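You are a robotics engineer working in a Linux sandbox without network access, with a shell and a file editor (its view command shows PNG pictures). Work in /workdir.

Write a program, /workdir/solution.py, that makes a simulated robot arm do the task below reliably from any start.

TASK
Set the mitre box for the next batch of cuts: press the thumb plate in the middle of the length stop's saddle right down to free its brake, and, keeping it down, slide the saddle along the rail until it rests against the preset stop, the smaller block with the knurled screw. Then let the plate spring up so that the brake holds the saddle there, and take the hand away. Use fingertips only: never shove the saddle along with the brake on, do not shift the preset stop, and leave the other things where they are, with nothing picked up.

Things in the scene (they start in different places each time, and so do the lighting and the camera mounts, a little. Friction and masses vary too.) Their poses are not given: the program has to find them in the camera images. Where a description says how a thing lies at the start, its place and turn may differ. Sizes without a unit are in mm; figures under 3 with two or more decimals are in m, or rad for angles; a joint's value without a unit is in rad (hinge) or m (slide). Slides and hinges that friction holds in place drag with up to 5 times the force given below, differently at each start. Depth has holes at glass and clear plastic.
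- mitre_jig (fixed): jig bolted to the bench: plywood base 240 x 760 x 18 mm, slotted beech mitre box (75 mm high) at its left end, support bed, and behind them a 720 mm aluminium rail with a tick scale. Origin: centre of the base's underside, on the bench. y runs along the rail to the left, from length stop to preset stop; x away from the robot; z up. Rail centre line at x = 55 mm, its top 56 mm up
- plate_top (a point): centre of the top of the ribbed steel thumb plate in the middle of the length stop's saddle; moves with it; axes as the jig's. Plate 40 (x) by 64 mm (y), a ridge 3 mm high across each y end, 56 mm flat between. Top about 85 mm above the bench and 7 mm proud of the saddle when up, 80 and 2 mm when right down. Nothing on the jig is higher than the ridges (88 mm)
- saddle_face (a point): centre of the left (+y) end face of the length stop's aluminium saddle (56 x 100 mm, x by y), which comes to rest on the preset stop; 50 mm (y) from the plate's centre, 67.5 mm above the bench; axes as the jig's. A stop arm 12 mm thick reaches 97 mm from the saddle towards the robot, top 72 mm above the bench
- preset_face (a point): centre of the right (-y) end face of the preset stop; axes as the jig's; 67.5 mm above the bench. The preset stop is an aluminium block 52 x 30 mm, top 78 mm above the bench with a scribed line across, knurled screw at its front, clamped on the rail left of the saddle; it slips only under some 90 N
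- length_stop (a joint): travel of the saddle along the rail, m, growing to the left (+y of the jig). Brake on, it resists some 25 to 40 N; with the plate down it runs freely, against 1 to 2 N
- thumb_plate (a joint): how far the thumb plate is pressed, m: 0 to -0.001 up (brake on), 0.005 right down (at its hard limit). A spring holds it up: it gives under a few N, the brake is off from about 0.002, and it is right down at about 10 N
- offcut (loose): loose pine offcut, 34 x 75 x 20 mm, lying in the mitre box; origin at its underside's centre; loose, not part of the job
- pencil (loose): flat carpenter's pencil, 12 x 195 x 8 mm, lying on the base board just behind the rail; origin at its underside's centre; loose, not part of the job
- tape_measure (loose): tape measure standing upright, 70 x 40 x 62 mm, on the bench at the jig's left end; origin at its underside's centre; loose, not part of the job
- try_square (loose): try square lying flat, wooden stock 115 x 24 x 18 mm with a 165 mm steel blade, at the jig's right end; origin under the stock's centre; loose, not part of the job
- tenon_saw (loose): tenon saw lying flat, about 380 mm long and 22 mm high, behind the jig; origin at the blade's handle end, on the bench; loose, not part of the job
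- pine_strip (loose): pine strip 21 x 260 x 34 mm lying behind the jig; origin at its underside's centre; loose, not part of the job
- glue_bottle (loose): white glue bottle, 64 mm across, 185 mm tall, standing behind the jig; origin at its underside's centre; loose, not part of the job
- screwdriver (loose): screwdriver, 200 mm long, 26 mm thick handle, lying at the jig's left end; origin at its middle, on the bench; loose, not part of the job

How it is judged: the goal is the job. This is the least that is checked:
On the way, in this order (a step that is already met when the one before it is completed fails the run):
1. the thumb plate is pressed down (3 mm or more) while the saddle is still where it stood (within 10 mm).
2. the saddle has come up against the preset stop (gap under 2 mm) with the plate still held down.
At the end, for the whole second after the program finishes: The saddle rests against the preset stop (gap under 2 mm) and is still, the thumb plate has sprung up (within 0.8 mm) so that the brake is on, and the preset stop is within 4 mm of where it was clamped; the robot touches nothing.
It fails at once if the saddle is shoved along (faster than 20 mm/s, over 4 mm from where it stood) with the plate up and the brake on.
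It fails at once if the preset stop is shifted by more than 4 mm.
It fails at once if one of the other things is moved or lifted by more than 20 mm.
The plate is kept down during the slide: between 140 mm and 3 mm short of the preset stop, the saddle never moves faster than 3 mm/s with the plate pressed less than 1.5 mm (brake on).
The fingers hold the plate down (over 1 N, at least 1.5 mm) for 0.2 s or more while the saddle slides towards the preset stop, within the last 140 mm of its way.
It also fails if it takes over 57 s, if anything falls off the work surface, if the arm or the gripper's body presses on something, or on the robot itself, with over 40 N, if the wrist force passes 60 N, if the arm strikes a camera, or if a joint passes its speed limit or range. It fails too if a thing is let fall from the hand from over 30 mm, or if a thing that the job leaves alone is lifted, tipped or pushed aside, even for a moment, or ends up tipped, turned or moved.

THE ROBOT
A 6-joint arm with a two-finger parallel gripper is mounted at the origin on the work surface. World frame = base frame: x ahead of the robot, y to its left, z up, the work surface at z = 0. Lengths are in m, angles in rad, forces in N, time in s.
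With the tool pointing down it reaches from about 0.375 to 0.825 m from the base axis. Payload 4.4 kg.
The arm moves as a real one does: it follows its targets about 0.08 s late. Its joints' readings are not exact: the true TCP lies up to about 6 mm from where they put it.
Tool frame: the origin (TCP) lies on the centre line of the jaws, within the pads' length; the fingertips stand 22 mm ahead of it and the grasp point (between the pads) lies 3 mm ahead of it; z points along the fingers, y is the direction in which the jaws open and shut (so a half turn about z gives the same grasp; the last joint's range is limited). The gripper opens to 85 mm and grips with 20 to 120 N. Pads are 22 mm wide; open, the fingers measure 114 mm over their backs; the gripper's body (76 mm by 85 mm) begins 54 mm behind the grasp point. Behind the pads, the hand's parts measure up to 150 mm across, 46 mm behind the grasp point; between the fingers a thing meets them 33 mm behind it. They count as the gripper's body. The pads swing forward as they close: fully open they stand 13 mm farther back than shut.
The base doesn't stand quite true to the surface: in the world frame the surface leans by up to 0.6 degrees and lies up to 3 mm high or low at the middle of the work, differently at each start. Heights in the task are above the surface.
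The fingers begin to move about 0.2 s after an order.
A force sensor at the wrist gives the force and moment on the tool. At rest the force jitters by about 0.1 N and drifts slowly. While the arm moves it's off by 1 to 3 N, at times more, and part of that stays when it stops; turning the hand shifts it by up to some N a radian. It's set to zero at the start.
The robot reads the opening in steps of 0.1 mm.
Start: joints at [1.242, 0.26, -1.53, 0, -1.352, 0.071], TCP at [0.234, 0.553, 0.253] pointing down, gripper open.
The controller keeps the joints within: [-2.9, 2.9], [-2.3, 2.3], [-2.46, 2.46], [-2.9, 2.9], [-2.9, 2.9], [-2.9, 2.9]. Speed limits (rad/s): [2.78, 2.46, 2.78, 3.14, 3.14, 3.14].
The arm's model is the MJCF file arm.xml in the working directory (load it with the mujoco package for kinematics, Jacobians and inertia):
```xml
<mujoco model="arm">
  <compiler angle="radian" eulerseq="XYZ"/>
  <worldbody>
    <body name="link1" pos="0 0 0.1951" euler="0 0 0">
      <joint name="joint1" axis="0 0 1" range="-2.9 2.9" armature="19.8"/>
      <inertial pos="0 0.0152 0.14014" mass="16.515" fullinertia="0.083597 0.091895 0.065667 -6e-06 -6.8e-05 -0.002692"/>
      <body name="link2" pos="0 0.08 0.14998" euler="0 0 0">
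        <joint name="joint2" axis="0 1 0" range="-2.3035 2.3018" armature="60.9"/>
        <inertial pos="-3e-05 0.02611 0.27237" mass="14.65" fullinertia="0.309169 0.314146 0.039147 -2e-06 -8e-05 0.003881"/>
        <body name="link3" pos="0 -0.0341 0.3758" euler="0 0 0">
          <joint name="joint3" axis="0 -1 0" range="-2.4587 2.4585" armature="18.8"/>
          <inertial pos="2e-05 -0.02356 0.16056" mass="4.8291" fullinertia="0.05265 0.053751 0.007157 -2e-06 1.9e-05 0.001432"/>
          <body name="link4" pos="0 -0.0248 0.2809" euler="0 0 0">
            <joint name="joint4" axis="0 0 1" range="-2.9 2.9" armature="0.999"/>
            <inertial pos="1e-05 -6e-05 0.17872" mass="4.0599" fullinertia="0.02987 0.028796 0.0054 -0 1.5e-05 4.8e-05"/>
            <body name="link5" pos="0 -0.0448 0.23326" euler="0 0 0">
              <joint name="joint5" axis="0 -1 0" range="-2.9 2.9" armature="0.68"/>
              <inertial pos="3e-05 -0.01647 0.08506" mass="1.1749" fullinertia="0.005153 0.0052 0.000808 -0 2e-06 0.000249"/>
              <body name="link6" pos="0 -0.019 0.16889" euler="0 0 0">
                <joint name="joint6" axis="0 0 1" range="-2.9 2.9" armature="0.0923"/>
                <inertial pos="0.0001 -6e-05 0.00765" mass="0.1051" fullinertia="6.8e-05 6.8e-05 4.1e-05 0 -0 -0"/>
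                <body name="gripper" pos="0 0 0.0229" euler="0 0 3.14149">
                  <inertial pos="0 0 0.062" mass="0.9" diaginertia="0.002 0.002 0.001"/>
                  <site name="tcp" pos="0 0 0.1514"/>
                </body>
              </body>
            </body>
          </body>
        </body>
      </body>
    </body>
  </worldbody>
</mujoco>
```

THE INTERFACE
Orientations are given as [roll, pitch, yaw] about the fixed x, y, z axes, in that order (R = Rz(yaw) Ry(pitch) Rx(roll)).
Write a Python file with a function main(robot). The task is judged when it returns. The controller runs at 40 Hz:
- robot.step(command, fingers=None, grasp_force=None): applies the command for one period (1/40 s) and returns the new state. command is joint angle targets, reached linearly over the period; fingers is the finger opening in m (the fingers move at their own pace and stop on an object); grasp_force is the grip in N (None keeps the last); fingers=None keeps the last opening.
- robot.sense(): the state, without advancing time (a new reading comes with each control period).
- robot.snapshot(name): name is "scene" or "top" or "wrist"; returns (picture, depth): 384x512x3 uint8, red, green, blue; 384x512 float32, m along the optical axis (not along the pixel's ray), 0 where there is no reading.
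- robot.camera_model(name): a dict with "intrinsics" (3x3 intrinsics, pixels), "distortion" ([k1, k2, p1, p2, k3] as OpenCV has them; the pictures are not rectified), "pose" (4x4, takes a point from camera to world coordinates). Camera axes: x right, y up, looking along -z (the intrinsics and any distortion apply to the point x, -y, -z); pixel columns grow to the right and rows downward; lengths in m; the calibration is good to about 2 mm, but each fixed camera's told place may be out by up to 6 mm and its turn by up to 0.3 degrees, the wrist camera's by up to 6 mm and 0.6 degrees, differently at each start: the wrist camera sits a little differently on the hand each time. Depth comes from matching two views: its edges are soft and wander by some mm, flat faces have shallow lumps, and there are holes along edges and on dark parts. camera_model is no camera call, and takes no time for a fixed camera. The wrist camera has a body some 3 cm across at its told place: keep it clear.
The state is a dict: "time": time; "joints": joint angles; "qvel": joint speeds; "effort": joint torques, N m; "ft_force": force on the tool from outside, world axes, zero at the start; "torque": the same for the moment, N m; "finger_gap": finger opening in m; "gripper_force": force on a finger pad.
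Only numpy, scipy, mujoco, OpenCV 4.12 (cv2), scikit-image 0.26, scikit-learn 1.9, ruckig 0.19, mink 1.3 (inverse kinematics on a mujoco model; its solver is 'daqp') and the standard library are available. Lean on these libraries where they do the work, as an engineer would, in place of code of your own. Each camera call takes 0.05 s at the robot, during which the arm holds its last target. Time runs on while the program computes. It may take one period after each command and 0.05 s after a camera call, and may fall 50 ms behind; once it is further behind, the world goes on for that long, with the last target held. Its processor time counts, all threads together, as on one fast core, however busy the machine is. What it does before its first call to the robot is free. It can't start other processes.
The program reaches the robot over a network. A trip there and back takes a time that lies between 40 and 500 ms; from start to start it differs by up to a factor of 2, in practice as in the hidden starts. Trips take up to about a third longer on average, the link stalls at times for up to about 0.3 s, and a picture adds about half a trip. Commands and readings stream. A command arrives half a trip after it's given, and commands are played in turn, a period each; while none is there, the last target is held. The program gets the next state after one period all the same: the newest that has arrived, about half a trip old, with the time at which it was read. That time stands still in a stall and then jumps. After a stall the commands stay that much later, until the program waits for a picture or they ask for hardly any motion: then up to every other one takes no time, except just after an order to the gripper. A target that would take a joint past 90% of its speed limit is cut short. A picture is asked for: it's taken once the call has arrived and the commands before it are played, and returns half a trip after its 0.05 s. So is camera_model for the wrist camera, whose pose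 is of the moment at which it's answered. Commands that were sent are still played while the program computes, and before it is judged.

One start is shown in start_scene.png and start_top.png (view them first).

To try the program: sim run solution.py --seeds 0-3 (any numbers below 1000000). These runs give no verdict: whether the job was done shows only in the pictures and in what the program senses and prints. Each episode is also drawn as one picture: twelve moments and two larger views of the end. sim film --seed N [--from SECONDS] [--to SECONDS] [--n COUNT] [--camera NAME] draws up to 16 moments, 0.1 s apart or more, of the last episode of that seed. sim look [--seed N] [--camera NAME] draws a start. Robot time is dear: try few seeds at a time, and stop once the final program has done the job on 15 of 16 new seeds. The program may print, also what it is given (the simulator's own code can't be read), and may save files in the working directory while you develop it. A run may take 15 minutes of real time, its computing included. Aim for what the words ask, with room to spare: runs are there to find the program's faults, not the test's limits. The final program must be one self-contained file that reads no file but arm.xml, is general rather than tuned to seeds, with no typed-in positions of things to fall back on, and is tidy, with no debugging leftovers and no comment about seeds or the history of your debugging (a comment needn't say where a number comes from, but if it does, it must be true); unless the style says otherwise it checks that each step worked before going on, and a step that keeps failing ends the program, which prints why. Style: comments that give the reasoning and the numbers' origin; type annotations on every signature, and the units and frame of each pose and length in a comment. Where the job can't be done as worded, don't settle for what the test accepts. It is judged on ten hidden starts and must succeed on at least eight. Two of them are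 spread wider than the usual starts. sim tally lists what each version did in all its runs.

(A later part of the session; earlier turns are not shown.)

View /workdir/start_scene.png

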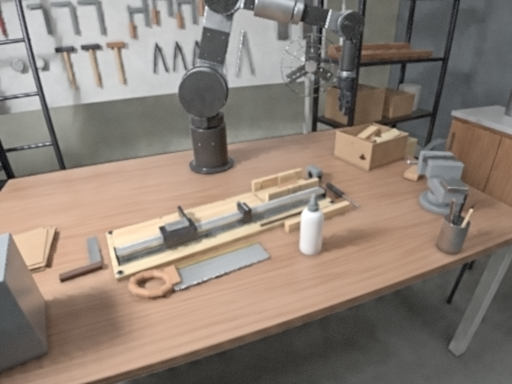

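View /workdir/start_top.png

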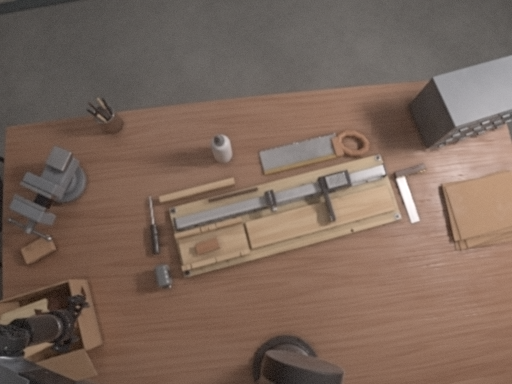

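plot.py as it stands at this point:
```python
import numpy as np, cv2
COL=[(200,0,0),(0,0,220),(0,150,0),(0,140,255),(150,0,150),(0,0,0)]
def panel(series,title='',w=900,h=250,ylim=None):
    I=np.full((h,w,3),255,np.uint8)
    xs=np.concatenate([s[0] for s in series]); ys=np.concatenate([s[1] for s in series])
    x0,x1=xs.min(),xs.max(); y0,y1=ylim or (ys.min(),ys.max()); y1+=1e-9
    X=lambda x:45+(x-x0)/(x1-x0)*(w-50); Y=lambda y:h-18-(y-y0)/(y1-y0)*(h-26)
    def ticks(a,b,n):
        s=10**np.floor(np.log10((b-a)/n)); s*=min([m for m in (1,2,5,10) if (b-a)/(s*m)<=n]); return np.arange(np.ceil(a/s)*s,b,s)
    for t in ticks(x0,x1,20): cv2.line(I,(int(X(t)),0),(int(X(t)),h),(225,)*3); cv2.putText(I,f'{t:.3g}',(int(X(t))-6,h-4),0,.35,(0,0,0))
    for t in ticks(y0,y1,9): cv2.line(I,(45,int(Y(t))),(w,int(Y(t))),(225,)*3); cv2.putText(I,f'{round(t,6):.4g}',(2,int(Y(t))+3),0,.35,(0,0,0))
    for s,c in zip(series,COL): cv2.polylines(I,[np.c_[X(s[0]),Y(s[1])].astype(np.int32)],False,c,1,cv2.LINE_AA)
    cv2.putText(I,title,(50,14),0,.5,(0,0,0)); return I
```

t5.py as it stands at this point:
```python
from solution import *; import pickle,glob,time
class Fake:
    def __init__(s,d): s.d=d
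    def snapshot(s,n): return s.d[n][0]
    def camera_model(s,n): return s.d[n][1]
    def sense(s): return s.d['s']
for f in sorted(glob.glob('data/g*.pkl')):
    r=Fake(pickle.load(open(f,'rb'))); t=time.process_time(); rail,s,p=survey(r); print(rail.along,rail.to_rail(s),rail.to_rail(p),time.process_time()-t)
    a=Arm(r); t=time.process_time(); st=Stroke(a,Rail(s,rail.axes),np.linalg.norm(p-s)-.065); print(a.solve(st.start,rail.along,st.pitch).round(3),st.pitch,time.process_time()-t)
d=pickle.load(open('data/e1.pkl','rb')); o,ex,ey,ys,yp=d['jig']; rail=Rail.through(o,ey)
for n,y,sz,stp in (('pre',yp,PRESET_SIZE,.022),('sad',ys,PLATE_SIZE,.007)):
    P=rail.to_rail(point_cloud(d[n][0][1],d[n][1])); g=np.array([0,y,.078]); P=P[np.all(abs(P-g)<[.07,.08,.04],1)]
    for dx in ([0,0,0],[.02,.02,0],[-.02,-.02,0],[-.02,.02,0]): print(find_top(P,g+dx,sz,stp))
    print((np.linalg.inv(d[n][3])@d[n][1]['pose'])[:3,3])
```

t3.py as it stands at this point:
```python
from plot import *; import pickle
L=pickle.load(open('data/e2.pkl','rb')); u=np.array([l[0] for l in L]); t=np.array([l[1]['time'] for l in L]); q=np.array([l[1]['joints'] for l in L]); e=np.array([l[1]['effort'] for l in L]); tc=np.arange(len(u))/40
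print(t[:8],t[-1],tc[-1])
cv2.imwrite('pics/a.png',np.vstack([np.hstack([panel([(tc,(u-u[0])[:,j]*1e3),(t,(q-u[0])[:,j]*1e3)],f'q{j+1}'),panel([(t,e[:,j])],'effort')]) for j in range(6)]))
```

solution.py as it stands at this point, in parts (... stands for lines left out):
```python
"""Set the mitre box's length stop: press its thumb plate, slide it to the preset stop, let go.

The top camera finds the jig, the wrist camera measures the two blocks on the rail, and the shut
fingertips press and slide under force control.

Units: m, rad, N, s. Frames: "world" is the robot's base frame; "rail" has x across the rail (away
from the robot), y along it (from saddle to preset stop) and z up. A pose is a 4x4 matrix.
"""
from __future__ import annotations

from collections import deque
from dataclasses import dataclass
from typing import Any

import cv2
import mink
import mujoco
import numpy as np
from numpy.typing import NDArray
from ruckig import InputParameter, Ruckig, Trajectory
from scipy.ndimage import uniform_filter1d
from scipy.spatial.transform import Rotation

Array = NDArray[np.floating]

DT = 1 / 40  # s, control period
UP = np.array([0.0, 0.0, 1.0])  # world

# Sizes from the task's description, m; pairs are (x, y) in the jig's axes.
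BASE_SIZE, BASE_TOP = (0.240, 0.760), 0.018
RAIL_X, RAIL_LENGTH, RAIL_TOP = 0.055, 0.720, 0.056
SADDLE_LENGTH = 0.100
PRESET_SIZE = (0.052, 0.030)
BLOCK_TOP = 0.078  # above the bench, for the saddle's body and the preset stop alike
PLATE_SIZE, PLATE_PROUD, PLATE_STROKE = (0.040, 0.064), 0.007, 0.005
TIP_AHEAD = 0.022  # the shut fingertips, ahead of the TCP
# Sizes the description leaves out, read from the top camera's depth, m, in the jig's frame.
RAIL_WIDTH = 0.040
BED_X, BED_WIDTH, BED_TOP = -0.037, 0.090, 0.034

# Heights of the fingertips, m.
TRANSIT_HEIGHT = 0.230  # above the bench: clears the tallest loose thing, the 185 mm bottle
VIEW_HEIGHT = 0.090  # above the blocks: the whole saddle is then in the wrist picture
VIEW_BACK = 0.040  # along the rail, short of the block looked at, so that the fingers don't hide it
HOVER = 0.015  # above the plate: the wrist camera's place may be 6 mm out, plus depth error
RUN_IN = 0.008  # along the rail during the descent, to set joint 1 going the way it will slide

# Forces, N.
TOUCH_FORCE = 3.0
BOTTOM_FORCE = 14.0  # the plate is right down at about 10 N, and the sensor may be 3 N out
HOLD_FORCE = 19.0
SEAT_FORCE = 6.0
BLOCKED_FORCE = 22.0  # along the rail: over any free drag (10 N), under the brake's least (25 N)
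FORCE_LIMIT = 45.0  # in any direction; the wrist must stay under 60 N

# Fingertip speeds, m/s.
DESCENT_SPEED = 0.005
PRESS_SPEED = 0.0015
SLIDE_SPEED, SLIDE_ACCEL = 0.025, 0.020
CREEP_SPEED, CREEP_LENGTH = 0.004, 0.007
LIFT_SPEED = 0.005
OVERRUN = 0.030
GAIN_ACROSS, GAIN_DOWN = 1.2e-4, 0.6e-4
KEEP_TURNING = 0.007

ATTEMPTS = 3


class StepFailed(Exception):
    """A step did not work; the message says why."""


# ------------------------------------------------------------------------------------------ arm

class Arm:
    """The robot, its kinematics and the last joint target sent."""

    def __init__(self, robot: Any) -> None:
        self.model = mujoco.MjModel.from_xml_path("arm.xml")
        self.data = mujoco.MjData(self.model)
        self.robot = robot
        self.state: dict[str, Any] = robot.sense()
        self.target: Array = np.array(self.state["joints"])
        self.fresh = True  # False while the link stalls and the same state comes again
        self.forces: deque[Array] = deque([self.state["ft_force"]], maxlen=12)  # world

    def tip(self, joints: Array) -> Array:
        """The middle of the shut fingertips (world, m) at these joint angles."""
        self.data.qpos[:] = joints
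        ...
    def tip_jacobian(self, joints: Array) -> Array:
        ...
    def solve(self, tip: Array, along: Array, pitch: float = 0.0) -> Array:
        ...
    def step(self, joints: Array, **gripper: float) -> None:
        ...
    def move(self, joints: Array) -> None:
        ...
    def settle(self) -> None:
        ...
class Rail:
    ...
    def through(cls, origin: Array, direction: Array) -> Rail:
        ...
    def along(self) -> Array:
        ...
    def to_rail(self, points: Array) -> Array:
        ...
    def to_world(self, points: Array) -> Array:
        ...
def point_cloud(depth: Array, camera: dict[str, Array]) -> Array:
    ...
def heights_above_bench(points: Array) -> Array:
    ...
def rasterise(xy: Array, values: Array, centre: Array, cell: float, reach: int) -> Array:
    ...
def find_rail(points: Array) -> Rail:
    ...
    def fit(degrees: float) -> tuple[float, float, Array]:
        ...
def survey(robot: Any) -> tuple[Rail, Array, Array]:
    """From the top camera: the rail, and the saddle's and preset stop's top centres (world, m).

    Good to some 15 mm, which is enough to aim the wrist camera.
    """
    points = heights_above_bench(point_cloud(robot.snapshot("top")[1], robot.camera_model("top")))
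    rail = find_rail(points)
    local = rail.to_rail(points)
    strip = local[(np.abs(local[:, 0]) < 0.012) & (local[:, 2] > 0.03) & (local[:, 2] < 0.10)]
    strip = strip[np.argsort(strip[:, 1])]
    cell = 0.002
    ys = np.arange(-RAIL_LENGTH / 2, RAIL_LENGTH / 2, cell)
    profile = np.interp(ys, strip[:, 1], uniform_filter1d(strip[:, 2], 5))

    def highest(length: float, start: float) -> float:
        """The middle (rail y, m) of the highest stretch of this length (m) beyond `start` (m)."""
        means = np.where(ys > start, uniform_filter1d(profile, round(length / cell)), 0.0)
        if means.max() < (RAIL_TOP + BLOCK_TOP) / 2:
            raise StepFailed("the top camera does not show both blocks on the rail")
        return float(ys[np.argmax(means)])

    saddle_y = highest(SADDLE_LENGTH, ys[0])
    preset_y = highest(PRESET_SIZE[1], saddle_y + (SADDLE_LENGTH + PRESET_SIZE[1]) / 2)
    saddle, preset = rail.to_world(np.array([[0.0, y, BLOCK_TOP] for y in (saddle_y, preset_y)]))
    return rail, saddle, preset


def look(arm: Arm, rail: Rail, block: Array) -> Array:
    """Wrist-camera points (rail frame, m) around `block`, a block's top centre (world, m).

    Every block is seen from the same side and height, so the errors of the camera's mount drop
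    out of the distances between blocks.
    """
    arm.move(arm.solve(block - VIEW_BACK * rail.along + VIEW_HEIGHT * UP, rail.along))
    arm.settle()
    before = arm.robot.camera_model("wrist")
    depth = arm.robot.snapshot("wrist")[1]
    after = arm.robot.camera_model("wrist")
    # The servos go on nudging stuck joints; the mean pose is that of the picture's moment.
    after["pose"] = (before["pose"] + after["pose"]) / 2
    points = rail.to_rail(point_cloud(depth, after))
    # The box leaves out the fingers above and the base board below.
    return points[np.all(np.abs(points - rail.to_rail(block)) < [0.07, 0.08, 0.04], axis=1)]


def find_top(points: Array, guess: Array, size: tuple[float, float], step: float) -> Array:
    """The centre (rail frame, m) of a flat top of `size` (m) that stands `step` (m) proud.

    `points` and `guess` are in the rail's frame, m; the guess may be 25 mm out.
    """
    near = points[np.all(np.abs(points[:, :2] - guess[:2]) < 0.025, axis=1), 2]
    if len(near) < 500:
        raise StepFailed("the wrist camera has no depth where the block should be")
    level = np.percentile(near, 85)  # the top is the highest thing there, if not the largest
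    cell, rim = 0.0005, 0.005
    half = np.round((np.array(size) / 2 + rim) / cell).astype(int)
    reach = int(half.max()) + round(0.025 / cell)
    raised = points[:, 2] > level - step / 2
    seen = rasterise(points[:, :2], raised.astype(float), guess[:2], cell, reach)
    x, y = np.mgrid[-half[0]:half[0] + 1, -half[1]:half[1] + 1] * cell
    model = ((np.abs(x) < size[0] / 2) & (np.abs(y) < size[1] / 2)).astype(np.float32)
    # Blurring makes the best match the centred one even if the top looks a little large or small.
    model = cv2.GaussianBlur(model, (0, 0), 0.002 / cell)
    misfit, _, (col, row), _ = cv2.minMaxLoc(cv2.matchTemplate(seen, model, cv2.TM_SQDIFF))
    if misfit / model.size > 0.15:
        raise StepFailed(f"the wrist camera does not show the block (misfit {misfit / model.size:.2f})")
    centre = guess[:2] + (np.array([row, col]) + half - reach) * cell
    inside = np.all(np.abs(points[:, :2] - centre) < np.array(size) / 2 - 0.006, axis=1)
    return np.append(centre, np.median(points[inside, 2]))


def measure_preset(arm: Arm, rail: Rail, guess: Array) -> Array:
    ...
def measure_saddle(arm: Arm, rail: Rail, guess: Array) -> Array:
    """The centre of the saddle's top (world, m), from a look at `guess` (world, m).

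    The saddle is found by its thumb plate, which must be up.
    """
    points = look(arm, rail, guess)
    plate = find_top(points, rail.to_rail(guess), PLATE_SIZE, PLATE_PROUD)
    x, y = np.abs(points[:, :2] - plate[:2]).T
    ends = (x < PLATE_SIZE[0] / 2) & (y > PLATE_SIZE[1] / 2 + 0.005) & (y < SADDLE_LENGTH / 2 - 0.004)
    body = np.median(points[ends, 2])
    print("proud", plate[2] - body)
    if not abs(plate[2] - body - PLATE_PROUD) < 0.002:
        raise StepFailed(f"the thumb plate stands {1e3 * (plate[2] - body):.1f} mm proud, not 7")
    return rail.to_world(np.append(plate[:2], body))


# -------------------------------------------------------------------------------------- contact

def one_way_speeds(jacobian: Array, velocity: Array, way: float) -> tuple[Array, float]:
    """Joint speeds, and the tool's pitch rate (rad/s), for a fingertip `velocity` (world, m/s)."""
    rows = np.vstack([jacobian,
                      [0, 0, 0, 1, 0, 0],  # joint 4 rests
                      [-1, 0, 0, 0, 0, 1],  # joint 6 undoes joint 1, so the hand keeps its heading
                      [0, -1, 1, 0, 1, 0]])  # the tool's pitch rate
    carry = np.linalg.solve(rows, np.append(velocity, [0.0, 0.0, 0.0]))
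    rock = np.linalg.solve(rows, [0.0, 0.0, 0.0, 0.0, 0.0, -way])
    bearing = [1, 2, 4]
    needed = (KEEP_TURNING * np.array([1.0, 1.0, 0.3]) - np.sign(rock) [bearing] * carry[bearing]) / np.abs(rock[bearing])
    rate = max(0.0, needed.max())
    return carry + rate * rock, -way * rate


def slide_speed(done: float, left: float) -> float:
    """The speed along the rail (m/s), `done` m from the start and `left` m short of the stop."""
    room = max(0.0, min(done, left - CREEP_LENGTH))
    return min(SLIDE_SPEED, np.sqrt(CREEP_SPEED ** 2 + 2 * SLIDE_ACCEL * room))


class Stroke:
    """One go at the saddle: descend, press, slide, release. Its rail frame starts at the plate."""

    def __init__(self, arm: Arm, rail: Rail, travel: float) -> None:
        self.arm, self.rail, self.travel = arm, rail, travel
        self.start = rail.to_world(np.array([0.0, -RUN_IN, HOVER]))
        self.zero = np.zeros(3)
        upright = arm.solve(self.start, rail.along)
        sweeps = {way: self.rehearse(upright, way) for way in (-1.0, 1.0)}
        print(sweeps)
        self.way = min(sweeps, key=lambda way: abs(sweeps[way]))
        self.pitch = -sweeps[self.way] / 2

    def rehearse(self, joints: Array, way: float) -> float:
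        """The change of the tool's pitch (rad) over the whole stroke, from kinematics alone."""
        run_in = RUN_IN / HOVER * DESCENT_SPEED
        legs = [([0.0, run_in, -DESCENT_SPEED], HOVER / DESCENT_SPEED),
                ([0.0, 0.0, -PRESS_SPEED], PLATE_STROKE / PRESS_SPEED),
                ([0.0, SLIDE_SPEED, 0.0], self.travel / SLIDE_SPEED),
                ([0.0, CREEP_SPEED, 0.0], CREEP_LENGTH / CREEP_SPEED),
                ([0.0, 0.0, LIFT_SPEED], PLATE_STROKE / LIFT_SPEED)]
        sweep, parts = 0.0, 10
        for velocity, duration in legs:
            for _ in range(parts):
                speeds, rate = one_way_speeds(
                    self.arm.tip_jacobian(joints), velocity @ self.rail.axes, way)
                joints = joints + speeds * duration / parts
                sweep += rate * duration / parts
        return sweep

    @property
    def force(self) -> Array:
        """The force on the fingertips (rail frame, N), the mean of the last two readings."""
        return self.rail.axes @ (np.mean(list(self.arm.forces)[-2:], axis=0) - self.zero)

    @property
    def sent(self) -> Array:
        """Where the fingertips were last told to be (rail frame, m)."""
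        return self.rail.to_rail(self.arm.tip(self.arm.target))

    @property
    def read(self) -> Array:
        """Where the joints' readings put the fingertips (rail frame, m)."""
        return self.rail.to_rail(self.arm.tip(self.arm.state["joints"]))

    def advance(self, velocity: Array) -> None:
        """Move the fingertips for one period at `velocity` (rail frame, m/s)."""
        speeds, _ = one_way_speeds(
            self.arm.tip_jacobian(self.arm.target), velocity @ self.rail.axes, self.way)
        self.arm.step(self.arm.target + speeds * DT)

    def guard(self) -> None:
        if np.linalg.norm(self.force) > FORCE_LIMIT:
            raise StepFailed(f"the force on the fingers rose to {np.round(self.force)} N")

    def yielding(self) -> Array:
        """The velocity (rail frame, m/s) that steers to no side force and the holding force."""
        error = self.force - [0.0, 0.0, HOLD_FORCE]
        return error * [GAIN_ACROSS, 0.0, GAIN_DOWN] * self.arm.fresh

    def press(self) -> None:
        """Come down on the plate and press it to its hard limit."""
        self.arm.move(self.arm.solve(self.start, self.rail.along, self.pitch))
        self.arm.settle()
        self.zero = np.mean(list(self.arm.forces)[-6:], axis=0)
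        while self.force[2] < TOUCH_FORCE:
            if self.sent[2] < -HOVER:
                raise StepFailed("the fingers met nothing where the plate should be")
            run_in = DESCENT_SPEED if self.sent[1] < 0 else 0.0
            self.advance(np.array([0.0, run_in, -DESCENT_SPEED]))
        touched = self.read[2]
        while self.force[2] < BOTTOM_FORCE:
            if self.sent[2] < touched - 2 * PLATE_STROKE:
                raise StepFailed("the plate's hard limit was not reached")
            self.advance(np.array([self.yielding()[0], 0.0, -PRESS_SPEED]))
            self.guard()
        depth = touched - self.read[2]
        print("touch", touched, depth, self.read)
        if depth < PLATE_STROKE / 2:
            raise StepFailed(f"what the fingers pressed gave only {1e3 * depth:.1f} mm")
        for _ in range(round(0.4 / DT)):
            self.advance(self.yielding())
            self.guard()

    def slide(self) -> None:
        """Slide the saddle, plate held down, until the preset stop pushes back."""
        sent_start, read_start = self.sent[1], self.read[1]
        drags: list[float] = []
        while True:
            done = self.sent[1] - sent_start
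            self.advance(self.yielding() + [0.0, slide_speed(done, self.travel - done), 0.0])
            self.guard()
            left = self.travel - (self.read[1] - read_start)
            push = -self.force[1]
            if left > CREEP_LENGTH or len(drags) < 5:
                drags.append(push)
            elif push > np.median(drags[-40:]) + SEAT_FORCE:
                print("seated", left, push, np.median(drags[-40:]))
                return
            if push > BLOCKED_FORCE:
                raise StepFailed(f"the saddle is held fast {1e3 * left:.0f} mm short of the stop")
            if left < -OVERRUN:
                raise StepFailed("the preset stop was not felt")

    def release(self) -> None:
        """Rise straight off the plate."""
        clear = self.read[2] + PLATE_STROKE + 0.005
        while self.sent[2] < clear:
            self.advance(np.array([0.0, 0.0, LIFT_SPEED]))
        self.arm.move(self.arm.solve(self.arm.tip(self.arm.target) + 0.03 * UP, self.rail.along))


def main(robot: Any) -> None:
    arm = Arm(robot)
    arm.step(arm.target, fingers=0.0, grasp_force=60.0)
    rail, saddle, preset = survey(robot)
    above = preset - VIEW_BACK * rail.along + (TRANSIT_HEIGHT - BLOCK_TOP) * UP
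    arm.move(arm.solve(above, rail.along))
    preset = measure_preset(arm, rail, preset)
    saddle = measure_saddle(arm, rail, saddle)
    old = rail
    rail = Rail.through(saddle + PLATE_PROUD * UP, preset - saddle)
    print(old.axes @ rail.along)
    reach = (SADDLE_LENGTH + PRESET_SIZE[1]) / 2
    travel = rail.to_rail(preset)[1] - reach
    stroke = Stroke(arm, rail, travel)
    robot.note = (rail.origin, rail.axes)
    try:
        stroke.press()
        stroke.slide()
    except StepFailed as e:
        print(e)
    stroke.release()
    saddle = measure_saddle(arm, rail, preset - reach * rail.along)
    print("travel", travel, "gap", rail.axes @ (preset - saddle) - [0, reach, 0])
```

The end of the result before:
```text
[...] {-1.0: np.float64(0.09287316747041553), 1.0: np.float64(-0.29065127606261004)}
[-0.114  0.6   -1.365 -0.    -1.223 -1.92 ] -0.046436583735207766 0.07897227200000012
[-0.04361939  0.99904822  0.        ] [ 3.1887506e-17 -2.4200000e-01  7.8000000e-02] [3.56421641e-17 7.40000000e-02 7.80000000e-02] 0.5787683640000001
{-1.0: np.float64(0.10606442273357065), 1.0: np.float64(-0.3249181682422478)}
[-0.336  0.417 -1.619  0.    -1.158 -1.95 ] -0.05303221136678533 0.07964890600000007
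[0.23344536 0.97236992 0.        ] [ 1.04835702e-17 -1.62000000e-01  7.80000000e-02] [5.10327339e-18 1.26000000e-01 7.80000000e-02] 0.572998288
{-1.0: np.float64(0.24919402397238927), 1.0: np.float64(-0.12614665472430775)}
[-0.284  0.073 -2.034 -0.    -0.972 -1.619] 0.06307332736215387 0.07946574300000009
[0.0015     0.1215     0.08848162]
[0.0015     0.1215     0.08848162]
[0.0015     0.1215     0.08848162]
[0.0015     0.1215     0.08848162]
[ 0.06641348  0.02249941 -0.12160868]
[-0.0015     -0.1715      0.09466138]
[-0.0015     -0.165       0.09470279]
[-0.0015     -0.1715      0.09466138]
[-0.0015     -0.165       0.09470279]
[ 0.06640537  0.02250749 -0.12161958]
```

```bash
cd /workdir; sed -i 's/reach = int(half.max()) + round(0.025 \/ cell)/reach = int(half.max()) + round(0.035 \/ cell)/; s/< \[0.07, 0.08, 0.04\]/< [0.07, 0.09, 0.04]/' solution.py
cat > an.py <<'E'
from solution import *; from plot import *; import pickle,sys
class F:
    def sense(s): return dict(joints=np.zeros(6),ft_force=np.zeros(3))
A=Arm(F())
def load(k):
    d=pickle.load(open(f'data/r{k}.pkl','rb')); rail=Rail(*d['note']); m=dict(d['marks']); L=d['log']
    g=lambda n:np.array([l[1][n] for l in L])
    u=np.array([l[0] for l in L]); q=g('joints')
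    return d,m,g('time'),u,q,g('effort'),(g('ft_force')-d['zero'])@rail.axes.T,rail.to_rail(np.array([A.tip(x) for x in u]))*1e3,rail.to_rail(np.array([A.tip(x) for x in q]))*1e3
if __name__=='__main__':
  rows=[]
  for k in sys.argv[1:]:
    d,m,t,u,q,e,f,pu,pq=load(k); s=slice(m['press']+50,m['release_end']); t,u,q,e,f,pu,pq=[a[s] for a in (t,u,q,e,f,pu,pq)]
    w=600
    rows.append(np.hstack([panel([(t,f[:,i]) for i in range(3)],f'{k} force x(b) y(r) z(g)',w,300),panel([(t,pu[:,2]),(t,pq[:,2]),(t,pu[:,0]),(t,pq[:,0])],'z sent(b) read(r); x sent(g) read(o)',w,300,ylim=(-13,5)),panel([(t,(pu-pq)[:,1])],'y sent-read',w,300)]))
    if len(sys.argv)==2:
        rows.append(np.hstack([panel([(t,(u-q)[:,i]*1e3) for i in range(5)],'joint err',w,300),panel([(t,e[:,i]) for i in range(5)],'effort',w,300),panel([(t[1:],np.diff(u[:,i])*4e4) for i in range(5)],'cmd speed',w,300,ylim=(-60,60))]))
  cv2.imwrite('pics/a.png',np.vstack(rows))
E
cat solution.py hook.py > dev.py; sim run dev.py --seeds 0; python an.py 29419
```

View /workdir/pics/a.png

```text
seed 0: ran (32.25 s, 0.17 s of it while the program computed)
  peaks (forces smoothed over 0.04 s; joint_speed as a share of its limit): {'wrist_N': 25.0, 'joint_speed': 0.37}
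  printed:
    proud 0.008220849087371251
    [0.00853196 0.99994521 0.00606417]
    {-1.0: np.float64(0.23727042592757996), 1.0: np.float64(-0.13210375325354165)}
    touch -0.0038849285790144685 0.004734146663540014 [ 0.00010798  0.00014143 -0.00861908]
    seated 2.0201701665695238e-05 12.292524595418238 5.612171027733146
    proud 0.008281460421621364
    travel 0.22797360390568244 gap [1.09485933e-17 0.00000000e+00 1.90433529e-04]
    key 29419
seed 0 drawn, picture: /workdir/pics/film_7_0.png
1 run
```

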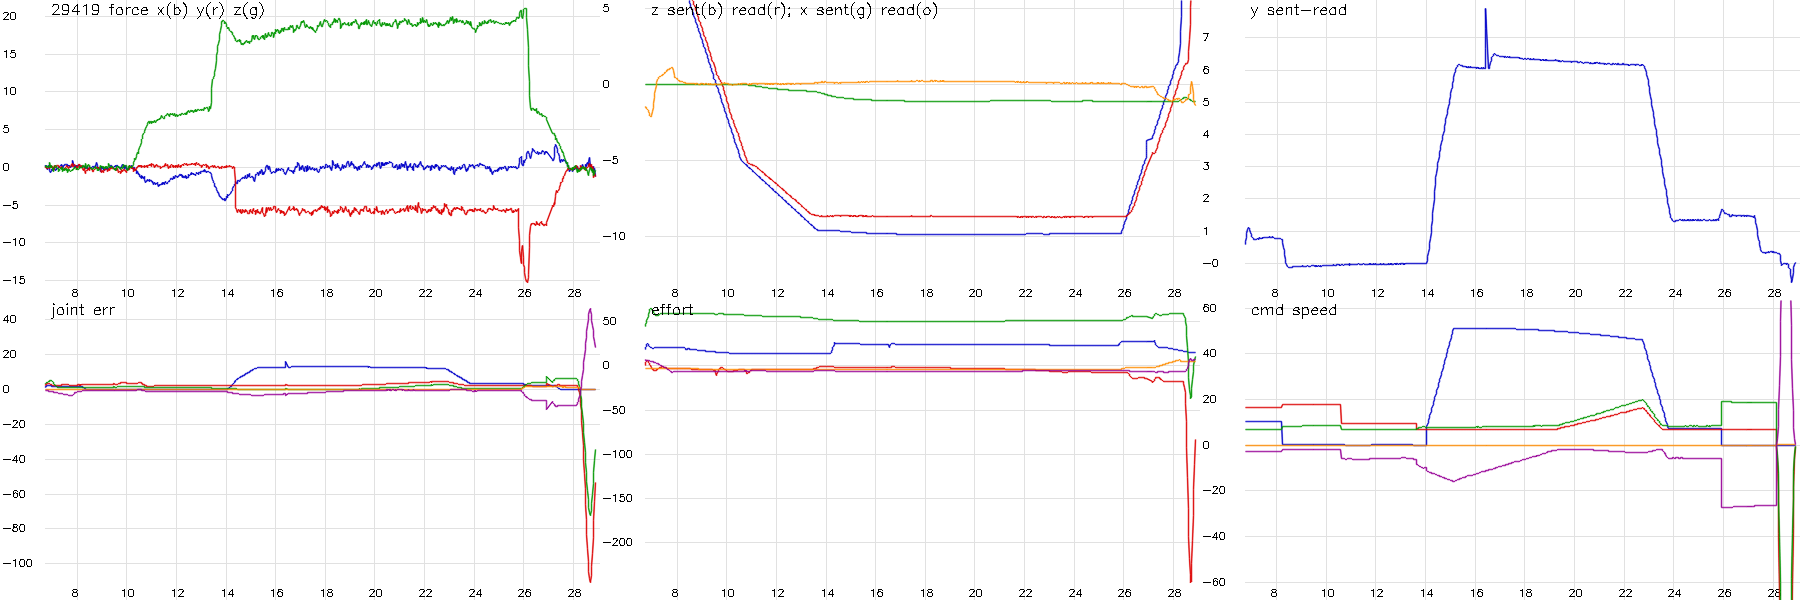

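View /workdir/pics/film_7_0.png

```bash
cd /workdir; cat > edit.py <<'E'
s=open('solution.py').read()
def rep(a,b):
    global s
    assert s.count(a)==1,a
    s=s.replace(a,b)
i=s.index('# Forces, N.'); j=s.index('class StepFailed')
s=s[:i]+'''# Forces, N.
TOUCH_FORCE = 3.0  # well over the sensor's jitter, under what the plate's spring bears
BOTTOM_FORCE = 14.0  # the plate is right down at about 10 N, and the sensor may be 3 N out
HOLD_FORCE = 19.0  # keeps the plate on its hard limit, and gives the fingertips grip for the drag
MAX_DRAG = 10.0  # of the free saddle: 2 N, times 5 at worst
SEAT_FORCE = 6.0  # this much over the drag, twice the sensor's error, is the preset stop
BLOCKED_FORCE = 22.0  # along the rail: over drag plus seating, under the brake's least (25 N)
FORCE_LIMIT = 45.0  # in any direction; the wrist must stay under 60 N

# Fingertip speeds (m/s) and lengths (m). The arm presses on a hard stop at about 20 N/mm
# (measured) and acts on a force some 0.25 s late, or 0.55 s late after a stall of the link.
DESCENT_SPEED = 0.005  # overshoots by 3 mm at worst, which the plate's spring takes up
PRESS_SPEED = 0.0015  # overshoots the bottom force by 17 N at worst
SLIDE_SPEED, SLIDE_ACCEL = 0.025, 0.020  # m/s, m/s^2: about 10 s for a slide of 250 mm
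CREEP_SPEED = 0.004  # overshoots the stop by 2 mm at worst, which arm and fingertips give
CREEP_LENGTH = 0.007  # several times the error of the measured travel
OVERRUN = 0.030  # fingertips that slip are caught by the plate's ridge within this length
LIFT_SPEED = 0.005
LIFT = 0.012  # the plate's stroke, the arm's wind-up, and some 5 mm of air

# Force control, m/s per N: loops of about 1 rad/s, which stay stable with 0.55 s of delay.
# The arm is about half as stiff across the rail as it is downwards.
GAIN_ACROSS, GAIN_DOWN = 1.2e-4, 0.6e-4

# Joints 2, 3 and 5 (by index) carry the pressing force. Their least speeds in contact, rad/s:
# joints 2 and 3 were measured to stick and slip at 0.002, joint 5 runs smoothly at that.
PITCH_JOINTS = [1, 2, 4]
KEEP_TURNING = np.array([0.007, 0.007, 0.002])

SEATED_GAP = 0.0015  # m; 2 mm is allowed, and the wrist camera measures in steps of 0.5 mm
ATTEMPTS = 3
TIME_LIMIT = 57.0  # s
STROKE_OVERHEAD = 19.0  # s that a stroke and its check take besides the slide, with a margin


'''+s[j:]
rep('''from dataclasses import dataclass
from typing import Any
''','''from collections.abc import Callable
from dataclasses import dataclass
from typing import Any, TypeVar
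''')
rep('''Array = NDArray[np.floating]
''','''Array = NDArray[np.floating]
Result = TypeVar("Result")
''')
rep('''PLATE_SIZE, PLATE_PROUD''','''SEATED_SPAN = (SADDLE_LENGTH + PRESET_SIZE[1]) / 2  # between the blocks' centres when they touch
PLATE_SIZE, PLATE_PROUD''')
rep("saddle_y + (SADDLE_LENGTH + PRESET_SIZE[1]) / 2)","saddle_y + SEATED_SPAN)")
rep('''    """A step did not work; the message says why."""
''','''    """A step did not work; the message says why."""


def persist(step: Callable[..., Result], *args: Any) -> Result:
    """Run a looking step, again with a new picture if it fails; the last failure is passed on."""
    for _ in range(ATTEMPTS - 1):
        try:
            return step(*args)
        except StepFailed as failure:
            print(f"Looking again: {failure}.")
    return step(*args)
''')
rep('''    ends = (x < PLATE_SIZE[0] / 2) & (y > PLATE_SIZE[1] / 2 + 0.005) & (y < SADDLE_LENGTH / 2 - 0.004)
    body = np.median(points[ends, 2])
    print("proud", plate[2] - body)
    if not abs(plate[2] - body - PLATE_PROUD) < 0.002:
        raise StepFailed(f"the thumb plate stands {1e3 * (plate[2] - body):.1f} mm proud, not 7")
''','''    # The saddle's body beyond the plate's two ends, keeping 4 mm from the soft edges.
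    ends = (y > PLATE_SIZE[1] / 2 + 0.004) & (y < SADDLE_LENGTH / 2 - 0.004)
    body = np.median(points[ends & (x < PLATE_SIZE[0] / 2), 2])
    proud = plate[2] - body
    # Up, the plate stands 7 to 8 mm proud; it may be 0.8 mm lower than that and still brake.
    if not PLATE_PROUD - 0.0008 < proud < PLATE_PROUD + 0.003:
        raise StepFailed(f"the thumb plate stands {1e3 * proud:.1f} mm proud, not 7 to 8")
''')
rep('''    if misfit / model.size > 0.15:
        raise StepFailed(f"the wrist camera does not show the block (misfit {misfit / model.size:.2f})")
''','''    if misfit > 0.15 * model.size:  # a surface that is raised all over, or nowhere, scores over 0.2
        raise StepFailed("the wrist camera shows no top of the block's size")
''')
rep("    cell, rim = 0.0005, 0.005\n","    cell, rim = 0.0005, 0.005  # m: about one pixel; lower ground wanted all round the top\n")
rep("    cell = 0.002\n","    cell = 0.002  # m\n")
i=s.index('def one_way_speeds')
s=s[:i]+'''def one_way_speeds(jacobian: Array, velocity: Array, way: float) -> tuple[Array, float]:
    """Joint speeds and the tool's pitch rate (rad/s) for a fingertip `velocity` (world, m/s).

    A joint that reverses sticks until its target is 3 to 7 mrad away (measured). That is some mm
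    at the fingertips: enough to let the plate up, or to jam it down with 45 N. So the hand rocks
    slowly about its fingertips, just fast enough that joints 2, 3 and 5 keep turning one way,
    whatever the fingertips do. `way` is +1 to carry the wrist outwards, -1 to draw it in.
    """
    rows = np.vstack([jacobian,
                      [0, 0, 0, 1, 0, 0],  # joint 4 rests
                      [-1, 0, 0, 0, 0, 1],  # joint 6 undoes joint 1, so the hand keeps its heading
                      [0, -1, 1, 0, 1, 0]])  # the tool's pitch rate
    carry = np.linalg.solve(rows, np.append(velocity, [0.0, 0.0, 0.0]))
    rock = np.linalg.solve(rows, [0.0, 0.0, 0.0, 0.0, 0.0, -way])
    shortfall = KEEP_TURNING - (np.sign(rock) * carry)[PITCH_JOINTS]
    rate = max(0.0, np.max(shortfall / np.abs(rock[PITCH_JOINTS])))
    return carry + rate * rock, -way * rate


def slide_speed(done: float, left: float) -> float:
    """The speed along the rail (m/s), `done` m from the start and `left` m short of the stop."""
    room = max(0.0, min(done, left - CREEP_LENGTH))
    return min(SLIDE_SPEED, np.sqrt(CREEP_SPEED ** 2 + 2 * SLIDE_ACCEL * room))


class Stroke:
    """One go at the saddle: press, slide, release.

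    The jaws lie across the rail, so the push runs along the fingers' hinges, where they are
    rigid, and the wrist camera rides ahead, clear of the things behind the jig.
    """

    def __init__(self, arm: Arm, rail: Rail, travel: float) -> None:
        """`rail` has its origin at the plate's top centre; the stop is `travel` (m) along it."""
        self.arm, self.rail, self.travel = arm, rail, travel
        self.start = rail.to_world(np.array([0.0, -RUN_IN, HOVER]))  # world, m
        self.zero = np.zeros(3)  # the force sensor's reading with nothing touched, world, N
        # Rock the way that needs less pitch, and have the hand pass through upright half way.
        upright = arm.solve(self.start, rail.along)
        sweeps = {way: self.rehearse(upright, way) for way in (-1.0, 1.0)}
        self.way = min(sweeps, key=lambda way: abs(sweeps[way]))
        self.pitch = -sweeps[self.way] / 2  # rad, at the start

    def rehearse(self, joints: Array, way: float) -> float:
        """The change of the tool's pitch (rad) over the whole stroke, from kinematics alone."""
        legs = [([0.0, 0.0, -DESCENT_SPEED], HOVER / DESCENT_SPEED),  # rail frame, m/s; s
                ([0.0, 0.0, -PRESS_SPEED], PLATE_STROKE / PRESS_SPEED),
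                ([0.0, SLIDE_SPEED, 0.0], self.travel / SLIDE_SPEED),
                ([0.0, CREEP_SPEED, 0.0], CREEP_LENGTH / CREEP_SPEED),
                ([0.0, 0.0, LIFT_SPEED], PLATE_STROKE / LIFT_SPEED)]
        sweep, parts = 0.0, 10
        for velocity, duration in legs:
            for _ in range(parts):
                speeds, rate = one_way_speeds(
                    self.arm.tip_jacobian(joints), velocity @ self.rail.axes, way)
                joints = joints + speeds * duration / parts
                sweep += rate * duration / parts
        return sweep

    @property
    def force(self) -> Array:
        """The force on the fingertips (rail frame, N), the mean of the last two readings."""
        return self.rail.axes @ (np.mean(list(self.arm.forces)[-2:], axis=0) - self.zero)

    @property
    def sent(self) -> Array:
        """Where the fingertips were last told to be (rail frame, m)."""
        return self.rail.to_rail(self.arm.tip(self.arm.target))

    @property
    def read(self) -> Array:
        """Where the joints' readings put the fingertips (rail frame, m)."""
        return self.rail.to_rail(self.arm.tip(self.arm.state["joints"]))

    def advance(self, velocity: Array) -> None:
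        """Move the fingertips for one period at `velocity` (rail frame, m/s)."""
        speeds, _ = one_way_speeds(
            self.arm.tip_jacobian(self.arm.target), velocity @ self.rail.axes, self.way)
        self.arm.step(self.arm.target + speeds * DT)

    def advance_guarded(self, velocity: Array) -> None:
        """Advance at `velocity` (rail frame, m/s); too much force fails the step."""
        self.advance(velocity)
        if np.linalg.norm(self.force) > FORCE_LIMIT:
            raise StepFailed(f"the force on the fingers rose to {np.round(self.force)} N")

    def yielding(self) -> Array:
        """The velocity (rail frame, m/s) that steers to the holding force and no side force.

        It takes up what is wrong in the rail's measured heading and slope. A reading that comes
        again during a stall is not acted on twice.
        """
        error = self.force - [0.0, 0.0, HOLD_FORCE]
        return error * [GAIN_ACROSS, 0.0, GAIN_DOWN] * self.arm.fresh

    def press(self) -> None:
        """Come down on the plate and press it to its hard limit."""
        self.arm.move(self.arm.solve(self.start, self.rail.along, self.pitch))
        self.arm.settle()
        if self.arm.state["finger_gap"] > 0.003:
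            raise StepFailed("the fingers are not shut")
        self.zero = np.mean(self.arm.forces, axis=0)
        while self.force[2] < TOUCH_FORCE:
            if self.sent[2] < -HOVER - PLATE_STROKE:
                raise StepFailed("the fingers met nothing where the plate should be")
            run_in = DESCENT_SPEED if self.sent[1] < 0 else 0.0
            self.advance_guarded(np.array([0.0, run_in, -DESCENT_SPEED]))
        touched = self.read[2]
        while self.force[2] < BOTTOM_FORCE:
            if self.sent[2] < touched - 2 * PLATE_STROKE:
                raise StepFailed("the plate's hard limit was not reached")
            self.advance_guarded(np.array([self.yielding()[0], 0.0, -PRESS_SPEED]))
        # Only the plate gives like this: on anything else the brake would still be on.
        depth = touched - self.read[2]
        if depth < PLATE_STROKE / 2:
            raise StepFailed(f"what the fingers pressed gave only {1e3 * depth:.1f} mm")
        for _ in range(round(0.4 / DT)):  # the commands under way bring the force up to its level
            self.advance_guarded(self.yielding())

    def slide(self) -> None:
        """Slide the saddle, plate held down, until the preset stop pushes back."""
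        sent_start, read_start = self.sent[1], self.read[1]
        drags: deque[float] = deque([MAX_DRAG], maxlen=round(1.0 / DT))  # N, over the last second
        while True:
            done = self.sent[1] - sent_start
            speed = slide_speed(done, self.travel - done)
            self.advance_guarded(self.yielding() + [0.0, speed, 0.0])
            moved = self.read[1] - read_start
            left = self.travel - moved
            push = -self.force[1]
            if left <= CREEP_LENGTH and push > np.median(drags) + SEAT_FORCE:
                return
            if left > CREEP_LENGTH and moved > 0.002:  # running free: the push is just the drag
                drags.append(push)
            if push > BLOCKED_FORCE:
                raise StepFailed(f"the saddle is held fast {1e3 * left:.0f} mm short of the stop")
            if self.force[2] < TOUCH_FORCE:
                raise StepFailed("the fingers lost the plate")
            if self.travel - done < -OVERRUN:
                raise StepFailed("the preset stop was not felt")

    def release(self) -> None:
        """Rise straight off the plate, so that the saddle stays seated until the brake is on."""
        clear = self.sent[2] + LIFT
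        while self.sent[2] < clear:
            self.advance(np.array([0.0, 0.0, LIFT_SPEED]))
        # Higher still before going sideways: the ridges are close.
        self.arm.move(self.arm.solve(self.arm.tip(self.arm.target) + 0.03 * UP, self.rail.along))


# ------------------------------------------------------------------------------------------ job

def set_length_stop(arm: Arm) -> float:
    """Do the job; returns the gap (m) that the wrist camera then sees between the blocks."""
    arm.step(arm.target, fingers=0.0, grasp_force=60.0)  # shut, they make one firm fingertip
    rail, saddle, preset = persist(survey, arm.robot)
    overhead = preset - VIEW_BACK * rail.along + (TRANSIT_HEIGHT - BLOCK_TOP) * UP
    arm.move(arm.solve(overhead, rail.along))
    preset = persist(measure_preset, arm, rail, preset)
    saddle = persist(measure_saddle, arm, rail, saddle)

    # The line through the two tops is the rail's heading and slope as the arm's own joints see it.
    measured = Rail.through(saddle, preset - saddle)
    if measured.along @ rail.along < np.cos(np.radians(4.0)):
        raise StepFailed("the two cameras disagree about the rail's direction")
    rail = measured
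    gap = rail.along @ (preset - saddle) - SEATED_SPAN

    for _ in range(ATTEMPTS):
        if arm.state["time"] + STROKE_OVERHEAD + gap / SLIDE_SPEED > TIME_LIMIT:
            raise StepFailed(f"no time is left to close the gap of {1e3 * gap:.1f} mm")
        stroke = Stroke(arm, Rail(saddle + PLATE_PROUD * UP, rail.axes), gap)
        try:
            stroke.press()
            stroke.slide()
        except StepFailed as failure:
            print(f"Stroke broken off: {failure}.")
        expected = saddle + np.clip(stroke.read[1], 0.0, gap) * rail.along
        stroke.release()
        saddle = persist(measure_saddle, arm, rail, expected)
        gap = rail.along @ (preset - saddle) - SEATED_SPAN
        if gap < -0.004:  # as far as the preset stop may shift
            raise StepFailed(f"the saddle is {-1e3 * gap:.1f} mm past where the preset stop was")
        if gap < SEATED_GAP:
            arm.move(arm.solve(overhead, rail.along))
            return gap
    raise StepFailed(f"a gap of {1e3 * gap:.1f} mm is left after {ATTEMPTS} strokes")


def main(robot: Any) -> None:
    """Set the length stop, or print why that could not be done."""
    try:
        gap = set_length_stop(Arm(robot))
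    except StepFailed as failure:
        print(f"Stopped: {failure}.")
    else:
        print(f"Done: the plate is up and the measured gap is {1e3 * gap:.1f} mm.")
'''
rep('deque([self.state["ft_force"]], maxlen=12)  # world','deque([self.state["ft_force"]], maxlen=6)  # world, N')
rep(" A pose is a 4x4 matrix.","")
rep('''        self.target: Array = np.array(self.state["joints"])''','''        self.target: Array = np.array(self.state["joints"])  # rad''')
open('solution.py','w').write(s)
E
python edit.py; awk 'length>100' solution.py; python t5.py | head -4; cat solution.py hook.py > dev.py; sim run dev.py --seeds 1-4
```

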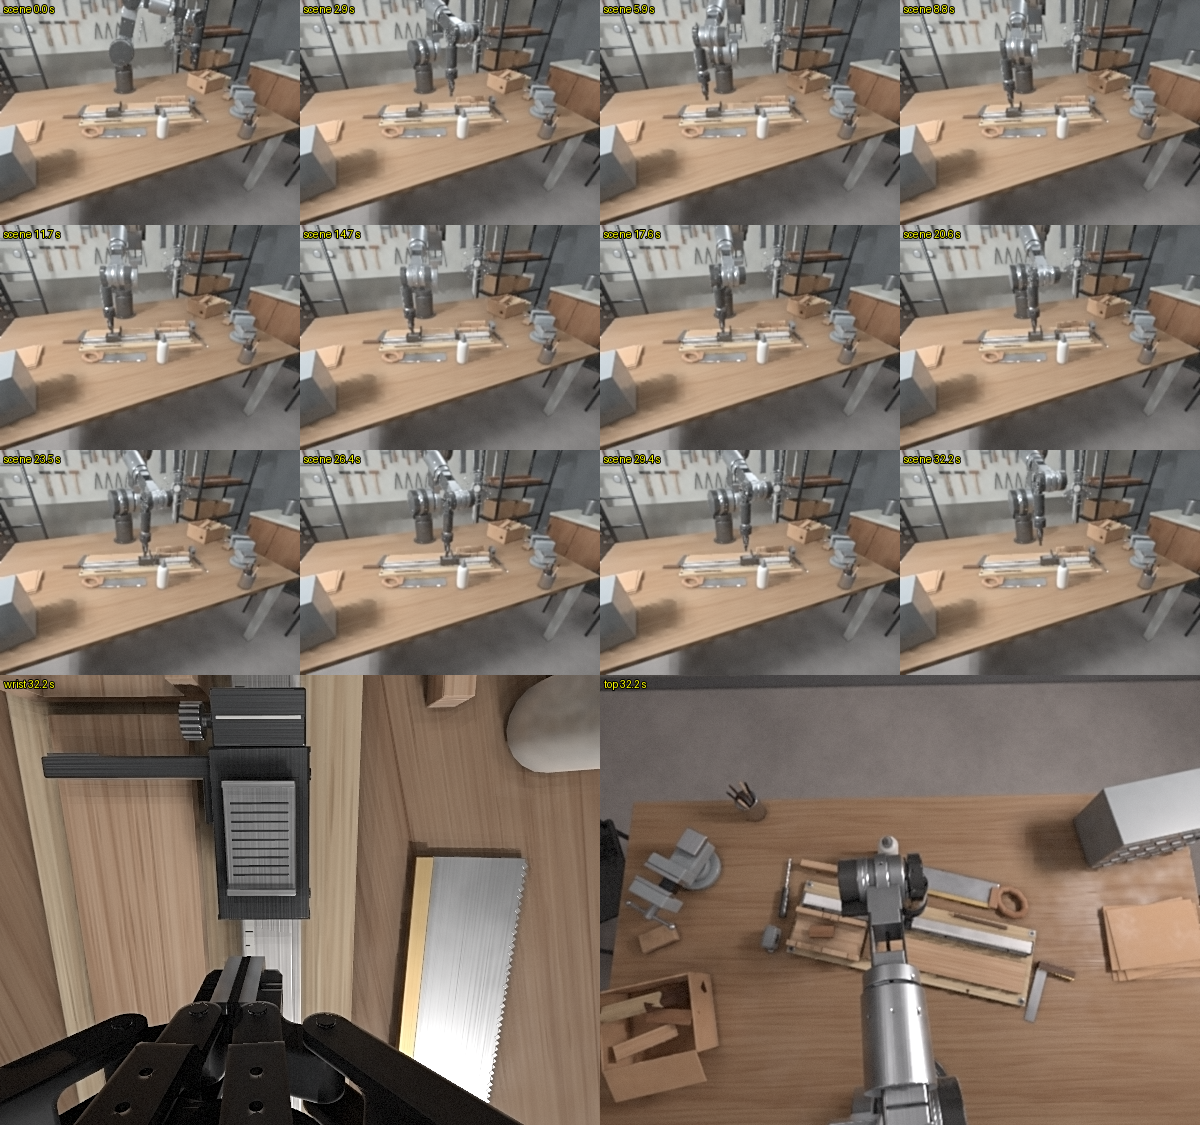

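```text
        raise StepFailed(f"the wrist camera does not show the block (misfit {misfit / model.size:.2f})")
    ends = (x < PLATE_SIZE[0] / 2) & (y > PLATE_SIZE[1] / 2 + 0.005) & (y < SADDLE_LENGTH / 2 - 0.004)
    needed = (KEEP_TURNING * np.array([1.0, 1.0, 0.3]) - np.sign(rock) [bearing] * carry[bearing]) / np.abs(rock[bearing])
[0.19936793 0.9799247  0.        ] [ 3.79317072e-17 -1.90000000e-01  7.80000000e-02] [3.36888562e-17 1.06000000e-01 7.80000000e-02] 0.47839723200000006
{-1.0: np.float64(0.29343412315696843), 1.0: np.float64(-0.10844173023432996)}
[-0.202  0.16  -1.938  0.    -0.99  -1.572] 0.05422086511716498 0.04976643199999997
[-0.23344536  0.97236992  0.        ] [ 3.77030045e-17 -2.18000000e-01  7.80000000e-02] [-8.96404887e-19  7.40000000e-02  7.80000000e-02] 0.5360437010000001
seed 1: ran (31.4 s, 0.27 s of it while the program computed)
  peaks (forces smoothed over 0.04 s; joint_speed as a share of its limit): {'wrist_N': 22.01, 'joint_speed': 0.51}
  printed:
    proud 0.008270588020654099
    [0.00853209 0.99996058 0.00245785]
    {-1.0: np.float64(0.08853091475159254), 1.0: np.float64(-0.29732262331882015)}
    touch -0.0017536627935795081 0.0048833032059457165 [ 9.23682456e-05  7.59764484e-05 -6.63696600e-03]
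    seated -0.0006426811340509431 9.663708151081245 3.0413405126741386
    proud 0.00824773862032507
    travel 0.22799434545090091 gap [ 0.0005     -0.0005      0.00108315]
    key 28663
seed 2: ran (31.06 s, 0.16 s of it while the program computed)
  peaks (forces smoothed over 0.04 s; joint_speed as a share of its limit): {'wrist_N': 25.67, 'joint_speed': 0.38}
  printed:
    proud 0.00828784007518893
    [0.0067563  0.99993304 0.00939507]
    {-1.0: np.float64(0.2789102510732245), 1.0: np.float64(-0.11202280718936108)}
    touch 4.178438677476131e-05 0.0046961910237957915 [ 0.00010623  0.00012202 -0.00465441]
    seated -5.531324660335013e-05 9.969677708392489 3.527597499406375
    proud 0.0082476990750506
    travel 0.23095405593453494 gap [1.15169012e-17 5.00000000e-04 4.24876853e-04]
    key 28448
seed 3: ran (33.21 s, 0.15 s of it while the program computed)
  peaks (forces smoothed over 0.04 s; joint_speed as a share of its limit): {'wrist_N': 22.57, 'joint_speed': 0.45}
  printed:
    proud 0.008294121597690593
    [0.0094039  0.99994814 0.00390908]
    {-1.0: np.float64(0.10566965545759552), 1.0: np.float64(-0.32207930204553603)}
    touch -0.004079294710790513 0.004764055588810586 [ 2.30882313e-04 -3.20440778e-05 -8.84335030e-03]
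    seated -0.00019121835381813446 8.311897916047501 1.9648227159987002
    proud 0.008293812677361824
    travel 0.2539891801572241 gap [0.001      0.001      0.00060392]
    key 28764
seed 4: ran (29.01 s, 0.16 s of it while the program computed)
  peaks (forces smoothed over 0.04 s; joint_speed as a share of its limit): {'wrist_N': 22.57, 'joint_speed': 0.37}
  printed:
    proud 0.00833395023559548
    [ 0.00585927  0.99998187 -0.00138707]
    {-1.0: np.float64(0.13311707771208467), 1.0: np.float64(-0.16872705757959147)}
    touch 0.004777573881128881 0.004794921424767667 [ 1.23385168e-04  9.86340817e-05 -1.73475436e-05]
    seated 5.0455701035762024e-05 9.362913107684609 3.3070905870475187
    proud 0.00829486381021126
    travel 0.19101435022790703 gap [1.00000000e-03 2.77555756e-17 7.62691045e-04]
    key 28598
seed 1 drawn, picture: /workdir/pics/film_11_1.png
seed 2 drawn, picture: /workdir/pics/film_11_2.png
seed 3 drawn, picture: /workdir/pics/film_11_3.png
seed 4 drawn, picture: /workdir/pics/film_11_4.png
4 run
Traceback (most recent call last):
  File "/workdir/edit.py", line 53, in <module>
    rep('''PLATE_SIZE, PLATE_PROUD''','''SEATED_SPAN = (SADDLE_LENGTH + PRESET_SIZE[1]) / 2  # between the blocks' centres when they touch
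    ~~~^^^^^^^^^^^^^^^^^^^^^^^^^^^^^^^^^^^^^^^^^^^^^^^^^^^^^^^^^^^^^^^^^^^^^^^^^^^^^^^^^^^^^^^^^^^^^^^^^^^^^^^^^^^^^^^^^^^^^^^^^^^^^^^^^^^
  File "/workdir/edit.py", line 4, in rep
    assert s.count(a)==1,a
           ^^^^^^^^^^^^^
AssertionError: PLATE_SIZE, PLATE_PROUD
```

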